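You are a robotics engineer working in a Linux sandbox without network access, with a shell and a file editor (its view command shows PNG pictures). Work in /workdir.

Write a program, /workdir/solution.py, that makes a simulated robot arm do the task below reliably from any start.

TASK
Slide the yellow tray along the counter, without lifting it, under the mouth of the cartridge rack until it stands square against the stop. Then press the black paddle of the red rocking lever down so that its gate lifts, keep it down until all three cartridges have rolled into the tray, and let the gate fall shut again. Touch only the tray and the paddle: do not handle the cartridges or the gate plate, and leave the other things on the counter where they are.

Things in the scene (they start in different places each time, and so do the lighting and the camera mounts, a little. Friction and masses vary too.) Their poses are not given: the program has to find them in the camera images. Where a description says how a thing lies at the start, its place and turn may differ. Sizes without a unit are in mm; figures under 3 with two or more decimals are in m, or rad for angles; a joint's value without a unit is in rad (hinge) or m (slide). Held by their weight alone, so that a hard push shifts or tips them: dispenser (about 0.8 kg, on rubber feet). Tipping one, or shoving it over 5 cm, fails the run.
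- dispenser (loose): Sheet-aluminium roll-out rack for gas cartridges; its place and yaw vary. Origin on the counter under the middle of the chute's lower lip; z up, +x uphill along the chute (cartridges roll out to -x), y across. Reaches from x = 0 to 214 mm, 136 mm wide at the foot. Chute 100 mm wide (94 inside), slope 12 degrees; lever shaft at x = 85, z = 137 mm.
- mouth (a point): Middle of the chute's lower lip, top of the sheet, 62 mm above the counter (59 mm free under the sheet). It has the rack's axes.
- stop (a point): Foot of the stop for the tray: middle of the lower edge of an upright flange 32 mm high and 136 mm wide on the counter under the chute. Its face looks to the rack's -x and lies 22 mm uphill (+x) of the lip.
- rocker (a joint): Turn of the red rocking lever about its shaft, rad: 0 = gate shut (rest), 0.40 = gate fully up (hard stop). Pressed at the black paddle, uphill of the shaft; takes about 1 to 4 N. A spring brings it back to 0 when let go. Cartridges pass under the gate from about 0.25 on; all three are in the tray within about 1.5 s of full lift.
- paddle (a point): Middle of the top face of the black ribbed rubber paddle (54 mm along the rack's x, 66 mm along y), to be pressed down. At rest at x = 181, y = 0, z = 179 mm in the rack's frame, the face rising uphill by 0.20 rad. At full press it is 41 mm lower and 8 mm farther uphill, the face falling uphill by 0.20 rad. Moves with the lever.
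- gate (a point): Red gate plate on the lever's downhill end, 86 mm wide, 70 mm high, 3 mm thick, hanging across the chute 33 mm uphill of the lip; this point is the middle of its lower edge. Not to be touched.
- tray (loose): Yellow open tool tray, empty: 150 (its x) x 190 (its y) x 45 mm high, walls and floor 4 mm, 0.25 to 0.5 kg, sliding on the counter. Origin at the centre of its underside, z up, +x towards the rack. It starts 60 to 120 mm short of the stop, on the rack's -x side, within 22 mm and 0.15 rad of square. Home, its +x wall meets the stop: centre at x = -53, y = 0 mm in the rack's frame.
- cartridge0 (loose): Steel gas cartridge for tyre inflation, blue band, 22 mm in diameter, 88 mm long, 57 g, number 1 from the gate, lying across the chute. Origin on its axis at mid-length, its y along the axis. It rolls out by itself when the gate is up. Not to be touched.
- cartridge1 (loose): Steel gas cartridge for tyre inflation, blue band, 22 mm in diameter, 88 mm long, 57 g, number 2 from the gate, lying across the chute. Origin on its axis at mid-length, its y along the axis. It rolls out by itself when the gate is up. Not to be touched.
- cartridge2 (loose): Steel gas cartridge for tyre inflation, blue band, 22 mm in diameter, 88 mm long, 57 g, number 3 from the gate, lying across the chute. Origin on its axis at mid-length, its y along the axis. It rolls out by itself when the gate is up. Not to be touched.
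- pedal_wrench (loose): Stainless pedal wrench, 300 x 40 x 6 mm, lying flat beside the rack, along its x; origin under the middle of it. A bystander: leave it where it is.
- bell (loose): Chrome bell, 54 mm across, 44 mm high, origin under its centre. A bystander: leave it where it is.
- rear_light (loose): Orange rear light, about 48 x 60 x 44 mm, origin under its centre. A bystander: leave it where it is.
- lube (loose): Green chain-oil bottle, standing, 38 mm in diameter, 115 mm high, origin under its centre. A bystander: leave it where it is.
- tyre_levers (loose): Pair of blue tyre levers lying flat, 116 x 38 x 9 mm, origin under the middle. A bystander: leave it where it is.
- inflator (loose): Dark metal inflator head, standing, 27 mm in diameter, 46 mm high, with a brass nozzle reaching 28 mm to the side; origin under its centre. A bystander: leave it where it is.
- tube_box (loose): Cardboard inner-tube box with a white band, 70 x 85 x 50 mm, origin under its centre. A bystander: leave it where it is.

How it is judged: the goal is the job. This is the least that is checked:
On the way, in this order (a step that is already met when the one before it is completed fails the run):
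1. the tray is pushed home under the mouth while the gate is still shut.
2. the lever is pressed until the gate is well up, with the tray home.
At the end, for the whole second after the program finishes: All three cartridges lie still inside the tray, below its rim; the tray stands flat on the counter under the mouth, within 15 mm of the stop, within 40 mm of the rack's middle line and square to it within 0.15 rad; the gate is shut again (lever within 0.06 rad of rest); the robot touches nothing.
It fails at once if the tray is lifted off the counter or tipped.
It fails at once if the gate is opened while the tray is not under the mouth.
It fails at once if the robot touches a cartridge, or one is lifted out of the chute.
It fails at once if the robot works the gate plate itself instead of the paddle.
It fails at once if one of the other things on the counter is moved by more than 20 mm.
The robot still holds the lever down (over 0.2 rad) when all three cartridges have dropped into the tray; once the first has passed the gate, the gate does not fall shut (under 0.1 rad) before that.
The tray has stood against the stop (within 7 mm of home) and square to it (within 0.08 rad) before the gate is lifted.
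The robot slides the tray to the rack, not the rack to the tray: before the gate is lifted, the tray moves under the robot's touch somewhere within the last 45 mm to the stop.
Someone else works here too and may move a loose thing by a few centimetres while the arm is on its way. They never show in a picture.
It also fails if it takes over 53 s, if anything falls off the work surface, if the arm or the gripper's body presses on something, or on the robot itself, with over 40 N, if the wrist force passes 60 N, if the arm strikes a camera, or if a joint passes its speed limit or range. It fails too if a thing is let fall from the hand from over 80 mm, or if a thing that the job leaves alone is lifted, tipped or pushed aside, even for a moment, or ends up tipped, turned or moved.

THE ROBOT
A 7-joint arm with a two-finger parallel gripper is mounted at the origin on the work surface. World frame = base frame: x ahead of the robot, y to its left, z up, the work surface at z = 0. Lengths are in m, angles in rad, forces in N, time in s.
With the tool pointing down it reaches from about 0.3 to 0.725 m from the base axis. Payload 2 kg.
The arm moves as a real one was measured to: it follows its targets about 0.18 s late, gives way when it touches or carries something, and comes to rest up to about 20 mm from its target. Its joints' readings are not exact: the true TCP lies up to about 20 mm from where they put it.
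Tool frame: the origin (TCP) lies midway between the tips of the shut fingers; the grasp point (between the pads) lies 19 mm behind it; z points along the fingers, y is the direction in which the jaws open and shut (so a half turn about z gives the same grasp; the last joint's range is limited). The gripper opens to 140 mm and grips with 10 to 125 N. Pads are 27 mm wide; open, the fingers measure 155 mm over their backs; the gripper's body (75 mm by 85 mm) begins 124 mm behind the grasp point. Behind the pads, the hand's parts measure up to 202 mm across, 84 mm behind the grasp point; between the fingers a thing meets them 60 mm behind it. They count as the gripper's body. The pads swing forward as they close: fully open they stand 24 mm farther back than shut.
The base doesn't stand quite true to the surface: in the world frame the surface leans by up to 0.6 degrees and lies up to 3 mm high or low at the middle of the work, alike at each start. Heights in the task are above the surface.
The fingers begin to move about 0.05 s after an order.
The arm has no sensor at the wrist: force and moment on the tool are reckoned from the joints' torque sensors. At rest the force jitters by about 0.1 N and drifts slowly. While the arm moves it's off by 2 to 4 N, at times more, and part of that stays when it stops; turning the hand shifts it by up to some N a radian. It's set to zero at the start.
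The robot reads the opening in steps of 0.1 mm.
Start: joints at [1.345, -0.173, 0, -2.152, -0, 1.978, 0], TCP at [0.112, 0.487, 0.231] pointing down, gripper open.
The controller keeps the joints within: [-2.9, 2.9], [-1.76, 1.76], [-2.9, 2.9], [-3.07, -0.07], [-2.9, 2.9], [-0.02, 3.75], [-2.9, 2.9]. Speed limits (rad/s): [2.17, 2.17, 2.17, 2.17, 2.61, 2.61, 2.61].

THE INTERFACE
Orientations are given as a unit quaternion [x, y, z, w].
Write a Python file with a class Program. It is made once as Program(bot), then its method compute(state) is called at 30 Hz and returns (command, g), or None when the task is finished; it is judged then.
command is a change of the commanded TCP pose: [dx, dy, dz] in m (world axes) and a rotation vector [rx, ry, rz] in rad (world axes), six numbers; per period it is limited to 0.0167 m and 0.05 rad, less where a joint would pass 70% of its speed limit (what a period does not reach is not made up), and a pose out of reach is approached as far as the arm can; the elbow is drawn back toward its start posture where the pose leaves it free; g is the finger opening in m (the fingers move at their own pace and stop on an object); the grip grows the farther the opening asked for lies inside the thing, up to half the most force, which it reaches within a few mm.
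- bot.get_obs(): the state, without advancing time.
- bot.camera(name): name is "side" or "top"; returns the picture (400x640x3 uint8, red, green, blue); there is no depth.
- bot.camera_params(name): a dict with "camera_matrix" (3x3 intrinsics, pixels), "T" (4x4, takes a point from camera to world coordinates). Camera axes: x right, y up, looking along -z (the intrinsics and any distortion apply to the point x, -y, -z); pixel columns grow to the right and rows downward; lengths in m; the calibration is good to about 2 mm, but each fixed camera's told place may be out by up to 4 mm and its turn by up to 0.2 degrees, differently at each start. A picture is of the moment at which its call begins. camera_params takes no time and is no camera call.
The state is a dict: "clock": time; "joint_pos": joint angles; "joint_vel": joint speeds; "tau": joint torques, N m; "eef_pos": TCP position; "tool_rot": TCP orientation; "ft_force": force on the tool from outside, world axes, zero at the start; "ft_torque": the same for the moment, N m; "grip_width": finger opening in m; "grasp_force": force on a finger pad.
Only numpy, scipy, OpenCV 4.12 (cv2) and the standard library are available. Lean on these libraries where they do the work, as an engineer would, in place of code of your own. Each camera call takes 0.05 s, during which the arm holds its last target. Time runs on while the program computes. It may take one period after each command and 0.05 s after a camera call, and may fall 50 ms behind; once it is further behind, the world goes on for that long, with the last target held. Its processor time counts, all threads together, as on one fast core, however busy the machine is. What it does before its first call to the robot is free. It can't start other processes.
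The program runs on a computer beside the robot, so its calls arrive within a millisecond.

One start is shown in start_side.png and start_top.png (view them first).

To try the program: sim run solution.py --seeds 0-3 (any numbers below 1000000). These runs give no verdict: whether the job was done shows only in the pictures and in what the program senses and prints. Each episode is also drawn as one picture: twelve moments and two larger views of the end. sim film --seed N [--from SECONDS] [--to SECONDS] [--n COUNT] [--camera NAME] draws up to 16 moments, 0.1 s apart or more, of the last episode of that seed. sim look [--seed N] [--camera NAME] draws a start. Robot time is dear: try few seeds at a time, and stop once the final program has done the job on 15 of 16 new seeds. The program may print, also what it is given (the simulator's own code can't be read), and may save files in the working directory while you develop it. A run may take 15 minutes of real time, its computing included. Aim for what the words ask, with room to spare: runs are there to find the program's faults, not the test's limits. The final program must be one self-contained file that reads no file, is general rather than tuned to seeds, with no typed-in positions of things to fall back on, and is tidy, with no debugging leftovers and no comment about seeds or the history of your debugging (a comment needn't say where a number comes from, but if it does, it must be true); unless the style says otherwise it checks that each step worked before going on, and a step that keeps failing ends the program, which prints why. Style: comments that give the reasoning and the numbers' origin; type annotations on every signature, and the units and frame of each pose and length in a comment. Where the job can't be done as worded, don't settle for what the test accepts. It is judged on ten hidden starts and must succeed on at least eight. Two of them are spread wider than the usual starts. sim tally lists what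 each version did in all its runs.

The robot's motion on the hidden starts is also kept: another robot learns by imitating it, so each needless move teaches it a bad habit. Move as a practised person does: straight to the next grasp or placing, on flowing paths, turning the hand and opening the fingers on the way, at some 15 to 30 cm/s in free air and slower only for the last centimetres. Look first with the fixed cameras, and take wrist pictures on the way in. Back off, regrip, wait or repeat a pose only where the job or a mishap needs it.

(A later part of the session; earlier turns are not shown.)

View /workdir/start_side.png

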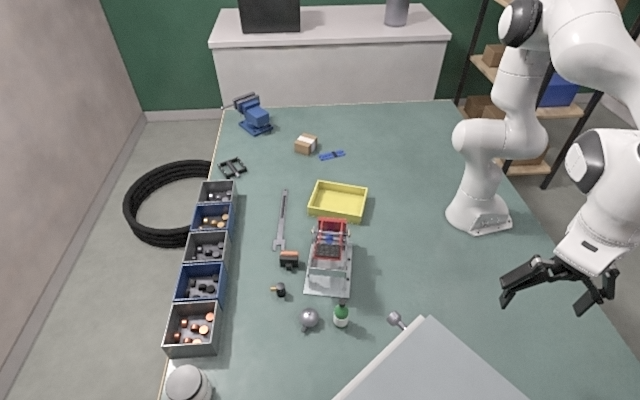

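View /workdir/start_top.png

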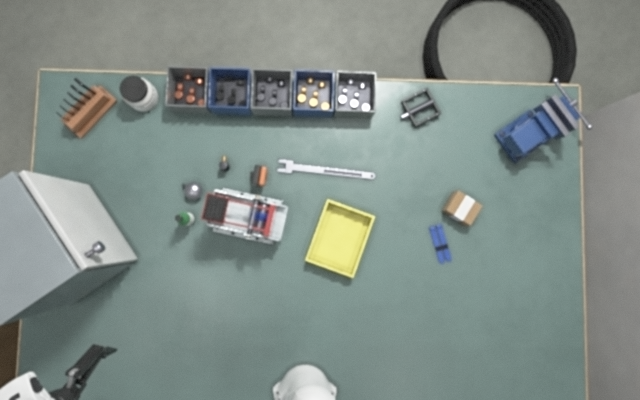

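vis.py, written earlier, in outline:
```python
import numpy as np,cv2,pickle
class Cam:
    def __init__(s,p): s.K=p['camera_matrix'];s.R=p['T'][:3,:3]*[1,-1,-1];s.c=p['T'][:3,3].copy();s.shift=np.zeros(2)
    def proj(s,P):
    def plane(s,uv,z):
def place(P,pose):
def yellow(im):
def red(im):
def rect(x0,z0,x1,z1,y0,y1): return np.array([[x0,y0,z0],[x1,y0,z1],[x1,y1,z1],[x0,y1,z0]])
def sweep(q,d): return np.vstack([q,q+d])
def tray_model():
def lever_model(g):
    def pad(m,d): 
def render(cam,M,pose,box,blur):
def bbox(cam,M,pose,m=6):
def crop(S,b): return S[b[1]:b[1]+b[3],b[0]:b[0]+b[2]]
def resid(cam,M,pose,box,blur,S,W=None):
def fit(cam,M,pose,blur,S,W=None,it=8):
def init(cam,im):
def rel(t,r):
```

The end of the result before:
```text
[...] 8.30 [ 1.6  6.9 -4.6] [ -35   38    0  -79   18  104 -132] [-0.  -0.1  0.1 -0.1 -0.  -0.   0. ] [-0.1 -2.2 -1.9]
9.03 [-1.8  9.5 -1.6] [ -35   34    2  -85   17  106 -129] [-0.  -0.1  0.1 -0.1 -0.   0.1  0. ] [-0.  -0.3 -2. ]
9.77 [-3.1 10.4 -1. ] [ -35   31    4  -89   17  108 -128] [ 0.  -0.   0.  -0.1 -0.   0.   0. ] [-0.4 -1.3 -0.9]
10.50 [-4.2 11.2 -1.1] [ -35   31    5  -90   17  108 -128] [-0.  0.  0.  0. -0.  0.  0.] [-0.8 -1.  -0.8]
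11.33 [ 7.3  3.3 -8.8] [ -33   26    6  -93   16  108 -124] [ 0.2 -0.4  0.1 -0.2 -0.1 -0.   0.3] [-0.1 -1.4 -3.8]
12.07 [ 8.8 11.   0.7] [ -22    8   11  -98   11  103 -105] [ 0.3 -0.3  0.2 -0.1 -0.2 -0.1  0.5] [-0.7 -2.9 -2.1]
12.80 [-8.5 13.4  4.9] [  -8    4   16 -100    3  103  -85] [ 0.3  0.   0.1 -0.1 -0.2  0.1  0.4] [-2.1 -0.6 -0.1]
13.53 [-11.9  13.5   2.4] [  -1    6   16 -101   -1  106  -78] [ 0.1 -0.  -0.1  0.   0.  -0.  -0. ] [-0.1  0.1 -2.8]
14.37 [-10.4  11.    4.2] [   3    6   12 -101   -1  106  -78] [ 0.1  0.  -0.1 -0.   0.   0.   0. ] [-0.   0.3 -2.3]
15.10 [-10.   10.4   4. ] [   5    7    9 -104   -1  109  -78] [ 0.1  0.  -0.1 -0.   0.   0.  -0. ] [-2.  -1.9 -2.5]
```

```bash
cd /workdir; export OMP_NUM_THREADS=1 OPENBLAS_NUM_THREADS=1; cat > ik.py <<'E'
from vis import *
import glob
from scipy.spatial.transform import Rotation as Rot
np.set_printoptions(precision=2,suppress=True,linewidth=190)
DH=[(0,.333,0),(0,0,-1),(0,.316,1),(.0825,0,1),(-.0825,.384,-1),(0,0,1),(.088,0,1)]
def fk(q):
    T=np.eye(4);F=[]
    for (a,d,al),t in zip(DH,q):
        ca,sa=(1,0) if al==0 else (0,al);c,s=np.cos(t),np.sin(t)
        T=T@np.array([[c,-s,0,a],[s*ca,c*ca,-sa,-sa*d],[s*sa,c*sa,ca,ca*d],[0,0,0,1]]);F.append(T)
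    return F
q0=np.array([1.345,-.173,0,-2.152,0,1.978,0]);lim=np.array([2.17]*4+[2.61]*3)
def sim(P,Rs,k,L):
    q=q0.copy();Q=[]
    for p,R in zip(P,Rs):
        qq=q.copy()
        for it in range(3):
            F=fk(q);T=F[-1];x=T[:3,3]+L*T[:3,2]
            J=np.array([np.r_[np.cross(f[:3,2],x-f[:3,3]),f[:3,2]] for f in F]).T
            e=np.r_[p-x,Rot.from_matrix(R.as_matrix()@T[:3,:3].T).as_rotvec()];Ji=np.linalg.pinv(J)
            q=q+Ji@e+(np.eye(7)-Ji@J)@(q0-q)*k/90
        Q.append(q)
    return np.array(Q)
def hand(yaw,tilt): return Rot.from_euler('ZYX',[yaw,-tilt,np.pi])
if __name__=='__main__':
  Ds=[pickle.load(open(f,'rb')) for f in sorted(glob.glob('data/e_*'))]
  st=Ds[0]['log'][200][0];T=fk(st['joint_pos'])[-1];o=T[:3,:3].T@(st['eef_pos']-T[:3,3]);print(o*1000,Rot.from_matrix(T[:3,:3].T@Rot.from_quat(st['tool_rot']).as_matrix()).as_rotvec());L=o[2]
  for k in(.2,.3,.45,.6,.9):
    print(k,[round(float(np.abs(sim([l[1] for l in d['log']],[Rot.from_quat(l[2]) for l in d['log']],k,L)[:-5]-np.array([l[0]['joint_pos'] for l in d['log']])[5:]).mean()),3) for d in Ds])
E
python3 ik.py
cat > a3.py <<'E'
from vis import *
import glob
np.set_printoptions(precision=1,suppress=True,linewidth=190)
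rows=[]
for f in sorted(glob.glob('data/e_*')):
    d=pickle.load(open(f,'rb'));a=d['pics'][1][2].astype(float);b=d['pics'][3][2].astype(float)
    s=np.clip(np.abs(np.log((b+8)/(a+8))).max(2)*300,0,255)
    a=d['pics'][0][2].astype(float);b=d['pics'][2][2].astype(float)
    t=np.clip(np.abs(np.log((b+8)/(a+8))).max(2)*300,0,255)
    rows.append(np.hstack([s[40:300,200:460],t[100:360,170:550]]))
cv2.imwrite('z.png',cv2.resize(np.vstack([np.hstack(rows[:2]),np.hstack(rows[2:])]).astype(np.uint8),None,fx=1.5,fy=1.5))
E
python3 a3.py
```

View /workdir/z.png

```text
[  0.     0.   350.87] [-0.  0.  0.]
0.2 [0.688, 0.23, 0.246, 0.822]
0.3 [0.689, 0.215, 0.239, 0.826]
0.45 [0.686, 0.202, 0.234, 0.829]
0.6 [0.682, 0.193, 0.18, 0.83]
0.9 [0.678, 0.184, 0.168, 0.83]
```

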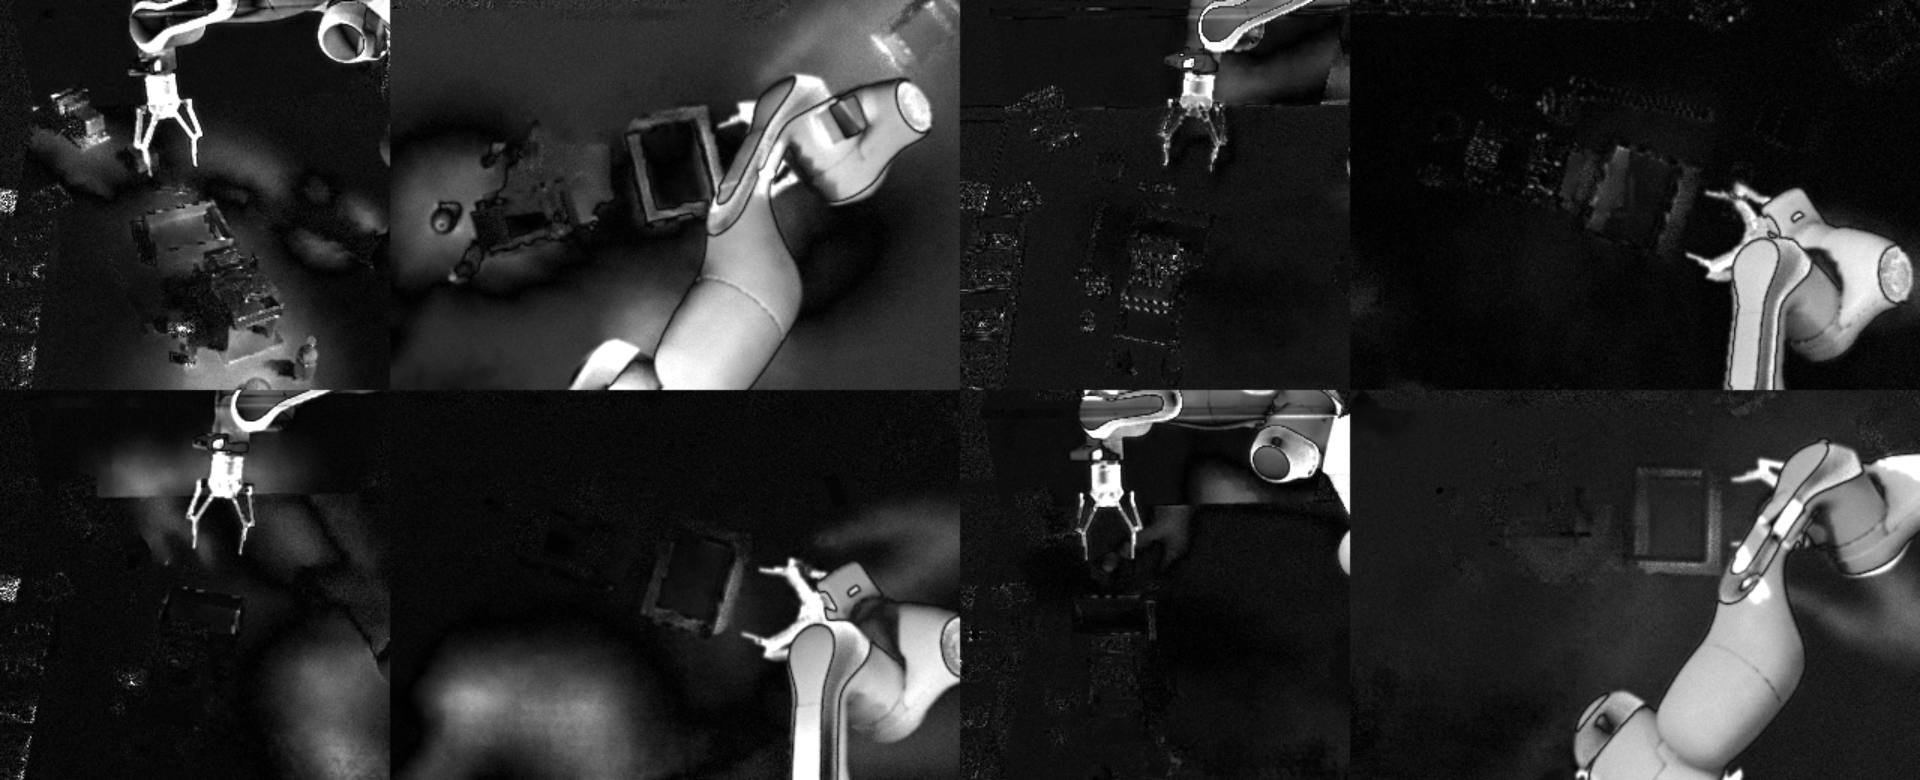

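```bash
cd /workdir; export OMP_NUM_THREADS=1 OPENBLAS_NUM_THREADS=1; cat > ik2.py <<'E'
from ik import *
A=[];b=[]
for f in sorted(glob.glob('data/e_*')):
    L=pickle.load(open(f,'rb'))['log']
    for i in range(10,len(L)-10,5):
        q=L[i][0]['joint_pos'];v=(L[i+5][0]['joint_pos']-L[i-5][0]['joint_pos'])/(L[i+5][0]['clock']-L[i-5][0]['clock'])
        F=fk(q);T=F[-1];x=T[:3,3]+.35087*T[:3,2]
        J=np.array([np.r_[np.cross(f[:3,2],x-f[:3,3]),f[:3,2]] for f in F]).T;n=np.linalg.svd(J)[2][-1];n*=np.sign(n[0])
        A.append(n*(q0-q));b.append(n@v)
        if i%30==10:print('%.1f'%L[i][0]['clock'],q,n,round(n@v,3))
A=np.array(A);b=np.array(b);k=np.linalg.lstsq(A,b,rcond=None)[0];print(k,(A@k-b).std(),b.std())
E
python3 ik2.py
```

```text
0.4 [ 1.34 -0.17 -0.   -2.15  0.    1.98 -0.  ] [ 0.72 -0.   -0.68 -0.   -0.12  0.    0.1 ] 0.016
1.4 [ 1.21 -0.48 -0.18 -2.37 -0.05  1.95 -0.34] [ 0.69 -0.06 -0.59  0.   -0.31 -0.02  0.27] -0.097
2.4 [ 0.83 -0.72 -0.59 -2.46 -0.19  1.88 -1.13] [ 0.61 -0.27 -0.46  0.02 -0.42 -0.09  0.39] -0.322
3.4 [ 0.75 -0.08 -1.2  -2.09  0.27  1.87 -2.23] [ 0.71 -0.15 -0.66 -0.01 -0.16  0.04  0.12] -0.756
4.4 [-0.    0.49 -0.71 -1.65  0.54  1.71 -2.6 ] [ 0.53  0.22 -0.7   0.03  0.35 -0.15 -0.21] -0.415
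5.5 [-0.23  0.47 -0.44 -1.62  0.43  1.73 -2.57] [ 0.58  0.13 -0.71  0.02  0.31 -0.11 -0.19] -0.329
6.5 [-0.39  0.52 -0.24 -1.68  0.39  1.88 -2.57] [ 0.58  0.08 -0.7   0.02  0.34 -0.1  -0.21] -0.196
7.6 [-0.48  0.47 -0.13 -1.68  0.32  1.88 -2.52] [ 0.6   0.04 -0.71  0.02  0.31 -0.08 -0.2 ] -0.132
8.6 [-0.52  0.43 -0.05 -1.74  0.3   1.88 -2.47] [ 0.61  0.02 -0.71  0.02  0.29 -0.07 -0.19] -0.068
9.6 [-0.52  0.35  0.01 -1.86  0.3   1.93 -2.43] [ 0.64  0.   -0.71  0.01  0.24 -0.06 -0.16] -0.035
10.7 [-0.52  0.33  0.03 -1.89  0.3   1.95 -2.42] [ 0.65 -0.   -0.71  0.01  0.23 -0.06 -0.16] -0.014
11.7 [-0.43 -0.02  0.12 -2.03  0.26  1.87 -2.2 ] [ 0.71  0.   -0.7  -0.   -0.01  0.    0.01] 0.055
12.7 [-0.13 -0.37  0.34 -2.19  0.21  1.8  -1.71] [ 0.72  0.09 -0.61 -0.01 -0.24  0.05  0.21] 0.209
13.7 [ 0.06 -0.36  0.34 -2.25  0.14  1.89 -1.52] [ 0.71  0.09 -0.62 -0.01 -0.24  0.03  0.21] 0.201
14.8 [ 0.18 -0.33  0.24 -2.3   0.1   1.95 -1.48] [ 0.71  0.06 -0.64 -0.01 -0.23  0.02  0.19] 0.137
0.4 [ 1.35 -0.17 -0.   -2.15  0.    1.98 -0.  ] [ 0.72 -0.   -0.68 -0.   -0.12  0.    0.1 ] 0.014
1.4 [ 1.22 -0.53 -0.14 -2.41 -0.06  1.94 -0.19] [ 0.69 -0.05 -0.58  0.   -0.33 -0.02  0.29] -0.083
2.4 [ 0.75 -0.97 -0.48 -2.62 -0.26  1.84 -0.78] [ 0.6  -0.25 -0.41  0.03 -0.45 -0.13  0.44] -0.379
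3.4 [ 0.48 -0.68 -0.99 -2.45 -0.25  1.99 -1.52] [ 0.47 -0.44 -0.36  0.03 -0.51 -0.12  0.43] -0.527
4.4 [ 0.95 -0.3  -1.67 -2.17  0.03  2.05 -1.95] [ 0.2   0.55 -0.3   0.    0.6  -0.02 -0.46] -0.006
5.5 [ 0.97 -0.38 -1.68 -2.16 -0.07  2.06 -1.9 ] [ 0.16  0.55 -0.27 -0.01  0.61  0.04 -0.46] -0.129
6.5 [ 1.12 -0.55 -1.86 -2.21 -0.25  2.19 -1.82] [ 0.26  0.49 -0.32 -0.03  0.61  0.12 -0.44] -0.077
7.6 [ 1.05 -0.57 -1.76 -2.2  -0.27  2.17 -1.78] [ 0.18  0.53 -0.25 -0.03  0.63  0.13 -0.46] -0.031
8.6 [ 1.05 -0.57 -1.72 -2.23 -0.27  2.17 -1.74] [ 0.13  0.54 -0.21 -0.03  0.64  0.14 -0.47] -0.035
9.6 [ 1.05 -0.54 -1.66 -2.29 -0.23  2.2  -1.7 ] [ 0.08  0.54 -0.13 -0.03  0.66  0.11 -0.48] 0.06
10.7 [ 1.05 -0.51 -1.65 -2.3  -0.19  2.22 -1.7 ] [ 0.08  0.54 -0.12 -0.02  0.66  0.1  -0.49] 0.025
11.7 [ 0.72 -0.44 -1.03 -2.28 -0.12  2.07 -1.49] [ 0.54 -0.38 -0.43  0.01 -0.48 -0.05  0.38] -0.373
12.7 [ 0.64 -0.19 -0.5  -2.04 -0.03  1.92 -1.18] [ 0.72 -0.08 -0.66  0.   -0.16 -0.    0.12] -0.26
13.7 [ 0.54 -0.04 -0.32 -1.96 -0.02  1.92 -1.11] [ 0.71 -0.01 -0.7   0.   -0.03 -0.    0.02] -0.155
14.8 [ 0.45 -0.02 -0.23 -1.97 -0.01  1.94 -1.11] [ 0.71 -0.   -0.7   0.   -0.01 -0.    0.01] -0.108
0.4 [ 1.34 -0.17 -0.   -2.15 -0.    1.98 -0.  ] [ 0.72 -0.   -0.68  0.   -0.12 -0.    0.1 ] 0.014
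1.4 [ 1.21 -0.53 -0.14 -2.41 -0.06  1.94 -0.2 ] [ 0.69 -0.05 -0.58  0.   -0.33 -0.02  0.29] -0.086
2.4 [ 0.74 -0.95 -0.5  -2.61 -0.26  1.83 -0.82] [ 0.6  -0.26 -0.41  0.03 -0.45 -0.14  0.44] -0.38
3.4 [ 0.52 -0.61 -1.04 -2.38 -0.21  1.99 -1.59] [ 0.47 -0.45 -0.35  0.02 -0.51 -0.1   0.43] -0.518
4.4 [ 1.09 -0.4  -1.79 -2.08 -0.09  2.02 -1.91] [ 0.28  0.51 -0.41 -0.01  0.56  0.04 -0.42] -0.238
5.5 [ 1.09 -0.52 -1.77 -2.06 -0.21  2.02 -1.84] [ 0.21  0.54 -0.35 -0.02  0.59  0.1  -0.43] -0.164
6.5 [ 1.18 -0.66 -1.89 -2.1  -0.36  2.12 -1.78] [ 0.25  0.5  -0.35 -0.04  0.6   0.17 -0.42] -0.044
7.6 [ 1.13 -0.67 -1.81 -2.1  -0.37  2.11 -1.75] [ 0.19  0.53 -0.31 -0.04  0.61  0.18 -0.43] -0.031
8.6 [ 1.13 -0.67 -1.77 -2.13 -0.37  2.11 -1.7 ] [ 0.16  0.54 -0.27 -0.04  0.62  0.18 -0.43] -0.045
9.6 [ 1.13 -0.66 -1.72 -2.19 -0.35  2.14 -1.65] [ 0.12  0.55 -0.21 -0.04  0.63  0.17 -0.45] 0.042
10.7 [ 1.13 -0.63 -1.72 -2.2  -0.33  2.16 -1.65] [ 0.12  0.55 -0.21 -0.04  0.64  0.16 -0.46] 0.018
11.7 [ 0.91 -0.48 -1.21 -2.2  -0.18  2.04 -1.47] [ 0.41 -0.5  -0.26  0.02 -0.57 -0.09  0.43] -0.335
12.7 [ 0.78 -0.15 -0.68 -1.98 -0.03  1.91 -1.18] [ 0.72 -0.09 -0.66  0.   -0.14 -0.    0.11] -0.353
13.7 [ 0.63  0.01 -0.44 -1.9   0.    1.91 -1.11] [ 0.71  0.   -0.71  0.    0.01 -0.   -0.01] -0.222
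14.8 [ 0.5   0.03 -0.31 -1.91  0.    1.93 -1.11] [ 0.7   0.01 -0.71  0.    0.03 -0.   -0.02] -0.153
0.4 [ 1.35 -0.17 -0.   -2.15 -0.    1.98 -0.  ] [ 0.72 -0.   -0.68  0.   -0.12 -0.    0.1 ] 0.016
1.4 [ 1.19 -0.5  -0.19 -2.39 -0.07  1.94 -0.33] [ 0.69 -0.06 -0.59  0.   -0.32 -0.02  0.28] -0.107
2.4 [ 0.79 -0.69 -0.64 -2.43 -0.2   1.9  -1.12] [ 0.61 -0.28 -0.46  0.02 -0.43 -0.09  0.38] -0.306
3.4 [ 0.56  0.18 -1.15 -1.89  0.5   1.8  -2.25] [ 0.59  0.24 -0.7   0.02  0.25 -0.11 -0.17] -0.388
4.4 [-0.23  0.67 -0.59 -1.33  0.62  1.64 -2.42] [ 0.45  0.2  -0.71  0.04  0.43 -0.18 -0.2 ] -0.405
5.5 [-0.41  0.66 -0.33 -1.29  0.47  1.65 -2.37] [ 0.49  0.11 -0.72  0.03  0.42 -0.13 -0.2 ] -0.304
6.5 [-0.53  0.71 -0.15 -1.37  0.39  1.81 -2.37] [ 0.5   0.06 -0.7   0.03  0.44 -0.11 -0.22] -0.176
7.6 [-0.6   0.66 -0.05 -1.37  0.33  1.81 -2.32] [ 0.51  0.02 -0.71  0.02  0.42 -0.09 -0.22] -0.113
8.6 [-0.61  0.63  0.01 -1.42  0.3   1.81 -2.28] [ 0.53 -0.   -0.71  0.02  0.41 -0.08 -0.22] -0.07
9.6 [-0.61  0.55  0.07 -1.55  0.3   1.88 -2.24] [ 0.57 -0.02 -0.7   0.02  0.37 -0.08 -0.21] -0.026
10.7 [-0.61  0.54  0.08 -1.58  0.29  1.89 -2.23] [ 0.57 -0.02 -0.7   0.02  0.36 -0.08 -0.21] -0.005
11.7 [-0.49  0.26  0.15 -1.68  0.24  1.84 -2.  ] [ 0.65 -0.02 -0.73  0.01  0.19 -0.03 -0.12] 0.032
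12.7 [-0.16  0.07  0.28 -1.74  0.06  1.8  -1.51] [ 0.69 -0.01 -0.72  0.    0.06 -0.   -0.04] 0.136
13.7 [ 0.    0.11  0.25 -1.76 -0.01  1.84 -1.36] [ 0.68 -0.02 -0.72 -0.    0.08  0.   -0.06] 0.122
14.8 [ 0.08  0.12  0.18 -1.8  -0.01  1.89 -1.36] [ 0.68 -0.01 -0.72 -0.    0.09  0.   -0.06] 0.086
[-0.02 -0.49  0.62 -1.83  1.24  2.75 -0.26] 0.0675019594301864 0.1919641634365098
```

```bash
cd /workdir; export OMP_NUM_THREADS=1 OPENBLAS_NUM_THREADS=1; cat > ik3.py <<'E'
from ik import *
def sim(P,Rs,k):
    q=q0.copy();Q=[]
    for p,R in zip(P,Rs):
        for it in range(2):
            F=fk(q);T=F[-1];x=T[:3,3]+.35087*T[:3,2]
            J=np.array([np.r_[np.cross(f[:3,2],x-f[:3,3]),f[:3,2]] for f in F]).T
            e=np.r_[p-x,Rot.from_matrix(R.as_matrix()@T[:3,:3].T).as_rotvec()];Ji=np.linalg.pinv(J)
            q=q+Ji@e+(np.eye(7)-Ji@J)@((q0-q)*k)/60
        Q.append(q)
    return np.array(Q)
Ds=[pickle.load(open(f,'rb')) for f in sorted(glob.glob('data/e_*'))]
best=[]
for m in([0,0,1,0,0,0,0],[0,1,1,1,1,1,0],[0,1,1,1,0,0,0],[0,0,1,0,1,0,0]):
  for k in(.6,1,1.5):
    e=[round(float(np.abs(sim([l[1] for l in d['log']],[Rot.from_quat(l[2]) for l in d['log']],k*np.array(m))[:-5]-np.array([l[0]['joint_pos'] for l in d['log']])[5:]).mean()),3) for d in Ds];print(m,k,e);best.append((sum(e),list(k*np.array(m))))
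K=np.array(min(best)[1])
for g,yaw in(([.42,-.28],1.3),([.58,-.33],1.6),([.52,-.22],1.8),([.48,-.05],1.3),([.5,-.1],1.75),([.36,-.3],1.1),([.62,-.3],2.0)):
  for bow in(0,.05,.1,.14):
   for late in (1,):
    p0=np.array([.112,.487,.229]);p1=np.r_[g,.1];n=int(np.linalg.norm(p1-p0)/.23*30);u=np.linspace(0,1,n);u=u*u*(3-2*u)
    P=p0+(p1-p0)*u[:,None]+np.outer(4*u*(1-u),[bow*.9,bow*.4,.09]);R0=hand(1.345,0);rv=(hand(yaw,.35)*R0.inv()).as_rotvec()
    Q=sim(list(P)+[P[-1]]*60,[Rot.from_rotvec(rv*x**late)*R0 for x in list(u)+[1]*60],K)
    print(g,yaw,bow,'peak',(np.abs(np.diff(Q,axis=0))*30/lim).max().round(2),'q3min',Q[:,2].min().round(2),Q[n],Q[-1])
E
python3 ik3.py
```

```text
[0, 0, 1, 0, 0, 0, 0] 0.6 [0.979, 0.454, 0.489, 1.049]
[0, 0, 1, 0, 0, 0, 0] 1 [0.031, 0.519, 0.588, 0.039]
[0, 0, 1, 0, 0, 0, 0] 1.5 [0.057, 0.548, 0.653, 0.052]
[0, 1, 1, 1, 1, 1, 0] 0.6 [0.03, 0.03, 0.03, 0.037]
[0, 1, 1, 1, 1, 1, 0] 1 [0.061, 0.397, 0.455, 0.06]
[0, 1, 1, 1, 1, 1, 0] 1.5 [0.088, 0.421, 0.475, 0.079]
[0, 1, 1, 1, 0, 0, 0] 0.6 [0.65, 0.066, 0.078, 0.867]
[0, 1, 1, 1, 0, 0, 0] 1 [0.042, 0.377, 0.058, 0.044]
[0, 1, 1, 1, 0, 0, 0] 1.5 [0.07, 0.411, 0.463, 0.063]
[0, 0, 1, 0, 1, 0, 0] 0.6 [0.704, 0.084, 0.102, 0.877]
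[0, 0, 1, 0, 1, 0, 0] 1 [0.047, 0.052, 0.073, 0.049]
[0, 0, 1, 0, 1, 0, 0] 1.5 [0.078, 0.406, 0.463, 0.072]
[0.42, -0.28] 1.3 0 peak 0.45 q3min -1.73 [ 1.06 -0.62 -1.73 -2.14 -0.33  2.08 -1.77] [ 1.06 -0.62 -1.73 -2.14 -0.33  2.08 -1.77]
[0.42, -0.28] 1.3 0.05 peak 0.53 q3min -1.77 [ 1.08 -0.54 -1.77 -2.15 -0.25  2.1  -1.83] [ 1.07 -0.6  -1.74 -2.15 -0.31  2.09 -1.79]
[0.42, -0.28] 1.3 0.1 peak 0.69 q3min -1.81 [ 1.11 -0.48 -1.81 -2.15 -0.17  2.11 -1.89] [ 1.07 -0.59 -1.74 -2.15 -0.3   2.09 -1.8 ]
[0.42, -0.28] 1.3 0.14 peak 1.53 q3min -1.85 [ 1.14 -0.43 -1.84 -2.15 -0.11  2.12 -1.93] [ 1.07 -0.58 -1.75 -2.15 -0.29  2.09 -1.8 ]
[0.58, -0.33] 1.6 0 peak 1.24 q3min -2.04 [ 1.82 -1.03 -2.02 -1.25 -0.58  1.66 -1.91] [ 1.78 -1.13 -1.88 -1.24 -0.72  1.6  -1.85]
[0.58, -0.33] 1.6 0.05 peak 1.57 q3min -1.36 [-0.35  0.75 -0.45 -1.26  0.55  1.66 -2.46] [-0.61  0.7  -0.06 -1.27  0.31  1.73 -2.35]
[0.58, -0.33] 1.6 0.1 peak 0.62 q3min -1.04 [-0.39  0.73 -0.39 -1.26  0.52  1.68 -2.45] [-0.62  0.7  -0.04 -1.27  0.3   1.73 -2.34]
[0.58, -0.33] 1.6 0.14 peak 0.48 q3min -0.88 [-0.42  0.72 -0.35 -1.26  0.49  1.68 -2.43] [-0.63  0.69 -0.03 -1.27  0.29  1.73 -2.34]
[0.52, -0.22] 1.8 0 peak 1.03 q3min -1.96 [ 1.63 -0.76 -1.95 -1.77 -0.43  1.85 -2.  ] [ 1.58 -0.87 -1.85 -1.76 -0.55  1.8  -1.92]
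[0.52, -0.22] 1.8 0.05 peak 2.14 q3min -1.44 [ 0.09  0.49 -0.73 -1.76  0.56  1.8  -2.65] [-0.3   0.39 -0.27 -1.78  0.36  1.87 -2.52]
[0.52, -0.22] 1.8 0.1 peak 0.6 q3min -1.07 [ 0.02  0.46 -0.65 -1.76  0.52  1.82 -2.62] [-0.33  0.39 -0.24 -1.78  0.35  1.88 -2.51]
[0.52, -0.22] 1.8 0.14 peak 0.49 q3min -0.89 [-0.04  0.44 -0.57 -1.77  0.48  1.83 -2.6 ] [-0.36  0.38 -0.21 -1.78  0.34  1.88 -2.51]
[0.48, -0.05] 1.3 0 peak 0.37 q3min -1.32 [ 1.03 -0.25 -1.32 -2.43  0.15  2.36 -1.69] [ 0.6  -0.1  -0.89 -2.42  0.38  2.32 -1.86]
[0.48, -0.05] 1.3 0.05 peak 0.37 q3min -1.19 [ 0.88 -0.16 -1.17 -2.43  0.28  2.34 -1.79] [ 0.41 -0.08 -0.71 -2.42  0.41  2.31 -1.88]
[0.48, -0.05] 1.3 0.1 peak 0.37 q3min -1.02 [ 0.7  -0.11 -0.99 -2.42  0.35  2.32 -1.84] [ 0.29 -0.07 -0.58 -2.42  0.42  2.3  -1.89]
[0.48, -0.05] 1.3 0.14 peak 0.36 q3min -0.89 [ 0.57 -0.09 -0.86 -2.42  0.38  2.32 -1.86] [ 0.21 -0.07 -0.5  -2.42  0.43  2.3  -1.9 ]
[0.5, -0.1] 1.75 0 peak 1.24 q3min -1.87 [ 1.57 -0.48 -1.86 -2.11 -0.17  2.08 -1.94] [ 1.51 -0.63 -1.77 -2.1  -0.33  2.05 -1.82]
[0.5, -0.1] 1.75 0.05 peak 0.8 q3min -1.24 [ 0.53  0.27 -0.95 -2.08  0.55  1.97 -2.47] [ 0.06  0.18 -0.45 -2.1   0.42  2.03 -2.37]
[0.5, -0.1] 1.75 0.1 peak 0.5 q3min -0.98 [ 0.39  0.23 -0.8  -2.09  0.5   1.99 -2.43] [-0.    0.18 -0.38 -2.1   0.4   2.03 -2.36]
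[0.5, -0.1] 1.75 0.14 peak 0.45 q3min -0.83 [ 0.3   0.21 -0.7  -2.09  0.47  2.   -2.41] [-0.05  0.17 -0.33 -2.1   0.39  2.03 -2.35]
[0.36, -0.3] 1.1 0 peak 0.43 q3min -1.57 [ 0.73 -0.67 -1.56 -2.3  -0.4   2.13 -1.64] [ 0.72 -0.47 -1.57 -2.32 -0.17  2.18 -1.81]
[0.36, -0.3] 1.1 0.05 peak 0.36 q3min -1.58 [ 0.72 -0.54 -1.57 -2.31 -0.26  2.17 -1.75] [ 0.72 -0.42 -1.58 -2.32 -0.11  2.19 -1.86]
[0.36, -0.3] 1.1 0.1 peak 0.38 q3min -1.58 [ 0.72 -0.45 -1.57 -2.32 -0.15  2.18 -1.83] [ 0.72 -0.38 -1.58 -2.32 -0.06  2.19 -1.89]
[0.36, -0.3] 1.1 0.14 peak 0.4 q3min -1.58 [ 0.72 -0.38 -1.58 -2.32 -0.06  2.19 -1.9 ] [ 0.72 -0.35 -1.58 -2.32 -0.03  2.19 -1.92]
[0.62, -0.3] 2.0 0 peak 8.51 q3min -2.0 [ 2.19 -1.23 -1.98 -0.72 -0.78  1.34 -2.27] [ 2.17 -1.3  -1.82 -0.71 -0.93  1.3  -2.24]
[0.62, -0.3] 2.0 0.05 peak 0.83 q3min -1.12 [-0.42  1.   -0.3  -0.75  0.42  1.42 -2.63] [-0.56  0.98  0.01 -0.77  0.19  1.45 -2.55]
[0.62, -0.3] 2.0 0.1 peak 0.55 q3min -0.9 [-0.44  0.99 -0.25 -0.76  0.38  1.43 -2.62] [-0.56  0.98  0.02 -0.77  0.18  1.46 -2.55]
[0.62, -0.3] 2.0 0.14 peak 0.48 q3min -0.76 [-0.46  0.99 -0.21 -0.76  0.35  1.43 -2.61] [-0.56  0.98  0.03 -0.77  0.17  1.46 -2.55]
```

```bash
cd /workdir; export OMP_NUM_THREADS=1 OPENBLAS_NUM_THREADS=1; cat > ik4.py <<'E'
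exec(open('ik3.py').read().split('Ds=')[0])
from multiprocessing import Pool
K=np.array([0,1,1,1,1,1,0])*.6
def one(a):
    (rm,tilt,late),(x,y,yaw,dd)=a
    p0=np.array([.112,.487,.229]);p1=place(np.array([-dd-.125,0,.1]),[x,y,yaw])
    r0,r1=np.hypot(*p0[:2]),np.hypot(*p1[:2]);a0,a1=np.arctan2(p0[1],p0[0]),np.arctan2(p1[1],p1[0])
    n=int((a0-a1)*.52/.235*30);u=np.linspace(0,1,n);u=u*u*(3-2*u)*.6+.4*u
    r=r0+(r1-r0)*u+4*u*(1-u)*(rm-(r0+r1)/2);an=a0+(a1-a0)*u
    P=np.c_[r*np.cos(an),r*np.sin(an),.229-.129*u+.1*4*u*(1-u)];R0=hand(1.345,0);rv=(hand(yaw,tilt)*R0.inv()).as_rotvec()
    Q=sim(list(P)+[P[-1]]*30,[Rot.from_rotvec(rv*x**late)*R0 for x in list(u)+[1]*30],K)
    return (np.abs(np.diff(Q,axis=0))*30/lim).max(),Q[-1,2],Q[:,6].min()
rg=np.random.default_rng(0);G=[(rg.uniform(.42,.61),rg.uniform(-.09,.22),rg.uniform(1.2,1.95),rg.uniform(.11,.18)) for i in range(40)]
with Pool(4) as p:
  for c in [(rm,t,l) for rm in(.45,.5,.54,.57) for t in(.15,.3) for l in(1,3)]:
    o=np.array(p.map(one,[(c,g) for g in G]));print(c,np.sort(o[:,0])[-5:],'A-branch',(o[:,1]<-1.2).mean(),o[:,2].min().round(2))
E
python3 ik4.py
```

```text
(0.45, 0.15, 1) [0.45 0.45 0.45 0.46 0.46] A-branch 0.0 -2.59
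(0.45, 0.15, 3) [0.49 0.51 0.51 0.51 0.53] A-branch 0.0 -2.59
(0.45, 0.3, 1) [0.51 0.52 0.52 1.08 1.56] A-branch 0.0 -2.69
(0.45, 0.3, 3) [0.59 0.6  0.6  1.24 1.74] A-branch 0.0 -2.68
(0.5, 0.15, 1) [0.4  0.4  0.41 0.41 0.41] A-branch 0.0 -2.57
(0.5, 0.15, 3) [0.43 0.45 0.46 0.46 0.47] A-branch 0.0 -2.56
(0.5, 0.3, 1) [0.44 0.45 0.46 0.89 1.31] A-branch 0.0 -2.66
(0.5, 0.3, 3) [0.5  0.51 0.53 1.06 1.52] A-branch 0.0 -2.66
(0.54, 0.15, 1) [0.37 0.37 0.38 0.38 0.39] A-branch 0.0 -2.55
(0.54, 0.15, 3) [0.41 0.41 0.42 0.43 0.44] A-branch 0.0 -2.55
(0.54, 0.3, 1) [0.41 0.42 0.43 0.72 1.1 ] A-branch 0.0 -2.64
(0.54, 0.3, 3) [0.46 0.47 0.49 0.9  1.32] A-branch 0.0 -2.64
(0.57, 0.15, 1) [0.36 0.37 0.37 0.37 0.38] A-branch 0.0 -2.54
(0.57, 0.15, 3) [0.39 0.39 0.4  0.41 0.42] A-branch 0.0 -2.53
(0.57, 0.3, 1) [0.4  0.4  0.42 0.6  0.93] A-branch 0.0 -2.63
(0.57, 0.3, 3) [0.44 0.45 0.46 0.79 1.17] A-branch 0.0 -2.62
```

```bash
cd /workdir; export OMP_NUM_THREADS=1 OPENBLAS_NUM_THREADS=1; cat > h1.py <<'E'
from vis import *
import glob
from scipy.spatial.transform import Rotation as Rot
np.set_printoptions(precision=1,suppress=True,linewidth=190)
H0=dict(t=7.5,ay=64,az=-85,by=14,bz=-180,cy=80,cz=-100,dy=55,dz=-180,th=9,wx=14)
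def hm(g,st):
    g={k:v/1000 for k,v in g.items()};R=Rot.from_quat(st['tool_rot']).as_matrix();M=[]
    def bar(a,b,t,w):
        a,b=np.array(a),np.array(b);d=(b-a)/np.linalg.norm(b-a);n=np.array([d[1],-d[0]])*t/2
        return np.array([[x,*(e+s*n)] for x in(-w,w) for e in(a,b) for s in(-1,1)])
    A,B,C,D=[(g[k+'y'],g[k+'z']) for k in'abcd'];y=.055+g['t']/2
    for s in(-1,1):
        for k,P in((1,bar(A,B,g['th'],g['wx'])),(1,bar(C,D,g['th'],.0135)),(1,bar(A,C,g['th'],.0135)),(0,bar((y,-.0134),(y,-.08),g['t'],.0135)),(0,bar((y+.003,-.05),A,g['t'],.0135))):
            M.append((k,(P*[1,s,1])@R.T+st['eef_pos']))
    M.append((2,np.array([[x,y,z] for x in(-.03,.03) for y,z in((-.04,-.24),(.04,-.24),(-.04,-.19),(.04,-.19),(-.02,-.16),(.02,-.16))])@R.T+st['eef_pos']))
    return M
E=[]
for f in sorted(glob.glob('data/e_*')):
    d=pickle.load(open(f,'rb'));a=d['pics'][1][2].astype(np.float32)
    for i in(3,5,7):
        n,st,b=d['pics'][i];S=np.clip(np.abs(np.log((b+8.)/(a+8))).max(2),0,.7).astype(np.float32);c=Cam(d['par'][n]);M=hm(H0,st)
        x,y,w,h=bbox(c,M,[0,0,0],4);y+=20;h-=20;T=render(c,M,[0,0,0],(x,y,w,h),.8).sum(2)
        m=cv2.matchTemplate(crop(S,(x-10,y-10,w+20,h+20)),T,cv2.TM_CCOEFF_NORMED);_,q,_,l=cv2.minMaxLoc(m);c.shift=np.array(l)-10.
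        E.append([c,st,S,(x+l[0]-10,y+l[1]-10,w,h)]);print(q,c.shift)
keys=list(H0);g=np.array([H0[k] for k in keys],float)
for it in range(10):
    H=np.eye(len(g))*1e-3;b=H@(g-[H0[k] for k in keys]);tot=0
    for c,st,S,B in E:
        s0=c.shift.copy()
        def f(x):
            c.shift=s0+x[:2]*.3;return resid(c,hm(dict(zip(keys,x[2:])),st),[0,0,0],B,.8,S)
        x=np.r_[0,0,g];J=np.stack([(f(x+d)-f(x-d))/2 for d in np.eye(len(x))],1);rr=f(x);tot+=rr@rr
        Jp,Jg=J[:,:2],J[:,2:];Pi=np.linalg.pinv(Jp);Jg=Jg-Jp@(Pi@Jg);H+=Jg.T@Jg;b+=Jg.T@rr;c.shift=s0-.3*Pi@rr
    g-=np.linalg.solve(H,b);print(tot/12,dict(zip(keys,g.round(1).tolist())))
t=[]
for c,st,S,B in E:
    print(c.shift*np.linalg.norm(st['eef_pos']-c.c)/.352)
    B=(B[0],B[1]-15,70,80);r=render(c,hm(dict(zip(keys,g)),st),[0,0,0],B,.8).sum(2);s=crop(S,B)/.7;t.append(cv2.resize(np.dstack([s,s,r])*255,None,fx=5,fy=5,interpolation=cv2.INTER_CUBIC))
cv2.imwrite('z.png',np.clip(np.vstack([np.hstack(t[i::3]) for i in range(3)]),0,255).astype(np.uint8))
E
python3 h1.py
```

View /workdir/z.png

```text
0.8951672315597534 [0. 4.]
0.7838842272758484 [0. 4.]
0.5995572805404663 [0. 3.]
0.7381398677825928 [-2.  5.]
0.8067786693572998 [-2.  4.]
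0.8006553649902344 [-1.  4.]
0.8307878971099854 [0. 4.]
0.8365928530693054 [0. 4.]
0.8504608273506165 [0. 4.]
0.8425343632698059 [0. 4.]
0.8379433751106262 [0. 4.]
0.7808424830436707 [0. 4.]
0.32864180759523404 {'t': 5.8, 'ay': 65.1, 'az': -87.2, 'by': 13.1, 'bz': -179.9, 'cy': 79.6, 'cz': -100.6, 'dy': 56.8, 'dz': -183.2, 'th': 7.8, 'wx': 13.6}
0.30251142550077953 {'t': 6.0, 'ay': 64.7, 'az': -87.9, 'by': 13.6, 'bz': -179.9, 'cy': 79.5, 'cz': -100.1, 'dy': 57.4, 'dz': -184.2, 'th': 7.4, 'wx': 13.7}
0.29211820359229596 {'t': 5.7, 'ay': 64.7, 'az': -88.8, 'by': 14.3, 'bz': -179.2, 'cy': 79.4, 'cz': -100.6, 'dy': 57.7, 'dz': -184.2, 'th': 7.5, 'wx': 13.5}
0.2907866545870827 {'t': 5.7, 'ay': 64.8, 'az': -88.7, 'by': 14.0, 'bz': -180.2, 'cy': 79.4, 'cz': -100.8, 'dy': 57.7, 'dz': -184.7, 'th': 7.1, 'wx': 14.2}
0.2897953950339614 {'t': 5.7, 'ay': 64.8, 'az': -88.8, 'by': 13.9, 'bz': -179.9, 'cy': 79.4, 'cz': -100.8, 'dy': 57.8, 'dz': -184.5, 'th': 7.3, 'wx': 14.2}
0.2897334484688842 {'t': 5.6, 'ay': 64.7, 'az': -88.8, 'by': 13.8, 'bz': -180.3, 'cy': 79.4, 'cz': -100.8, 'dy': 57.8, 'dz': -184.6, 'th': 7.1, 'wx': 14.0}
0.28945015909559885 {'t': 5.7, 'ay': 64.7, 'az': -88.9, 'by': 14.2, 'bz': -179.8, 'cy': 79.4, 'cz': -101.0, 'dy': 57.8, 'dz': -184.5, 'th': 7.2, 'wx': 14.1}
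0.2892416360402496 {'t': 5.6, 'ay': 64.8, 'az': -88.5, 'by': 14.5, 'bz': -179.6, 'cy': 79.3, 'cz': -101.0, 'dy': 57.8, 'dz': -184.5, 'th': 7.1, 'wx': 13.9}
0.28978654678826277 {'t': 5.7, 'ay': 64.8, 'az': -88.7, 'by': 14.0, 'bz': -179.8, 'cy': 79.4, 'cz': -100.6, 'dy': 57.8, 'dz': -184.5, 'th': 7.2, 'wx': 14.4}
0.28962373570321526 {'t': 5.7, 'ay': 64.7, 'az': -89.1, 'by': 14.0, 'bz': -179.8, 'cy': 79.4, 'cz': -100.8, 'dy': 57.8, 'dz': -184.6, 'th': 7.1, 'wx': 14.3}
[ 1.4 20.9]
[ 2.1 20. ]
[ 2.2 19. ]
[-7.9 20.1]
[-7.2 19.7]
[-5.5 20.2]
[-1.4 19.1]
[-0.2 17.7]
[ 1.  17.9]
[ 0.1 19.3]
[ 0.7 18. ]
[ 2.  17.6]
```

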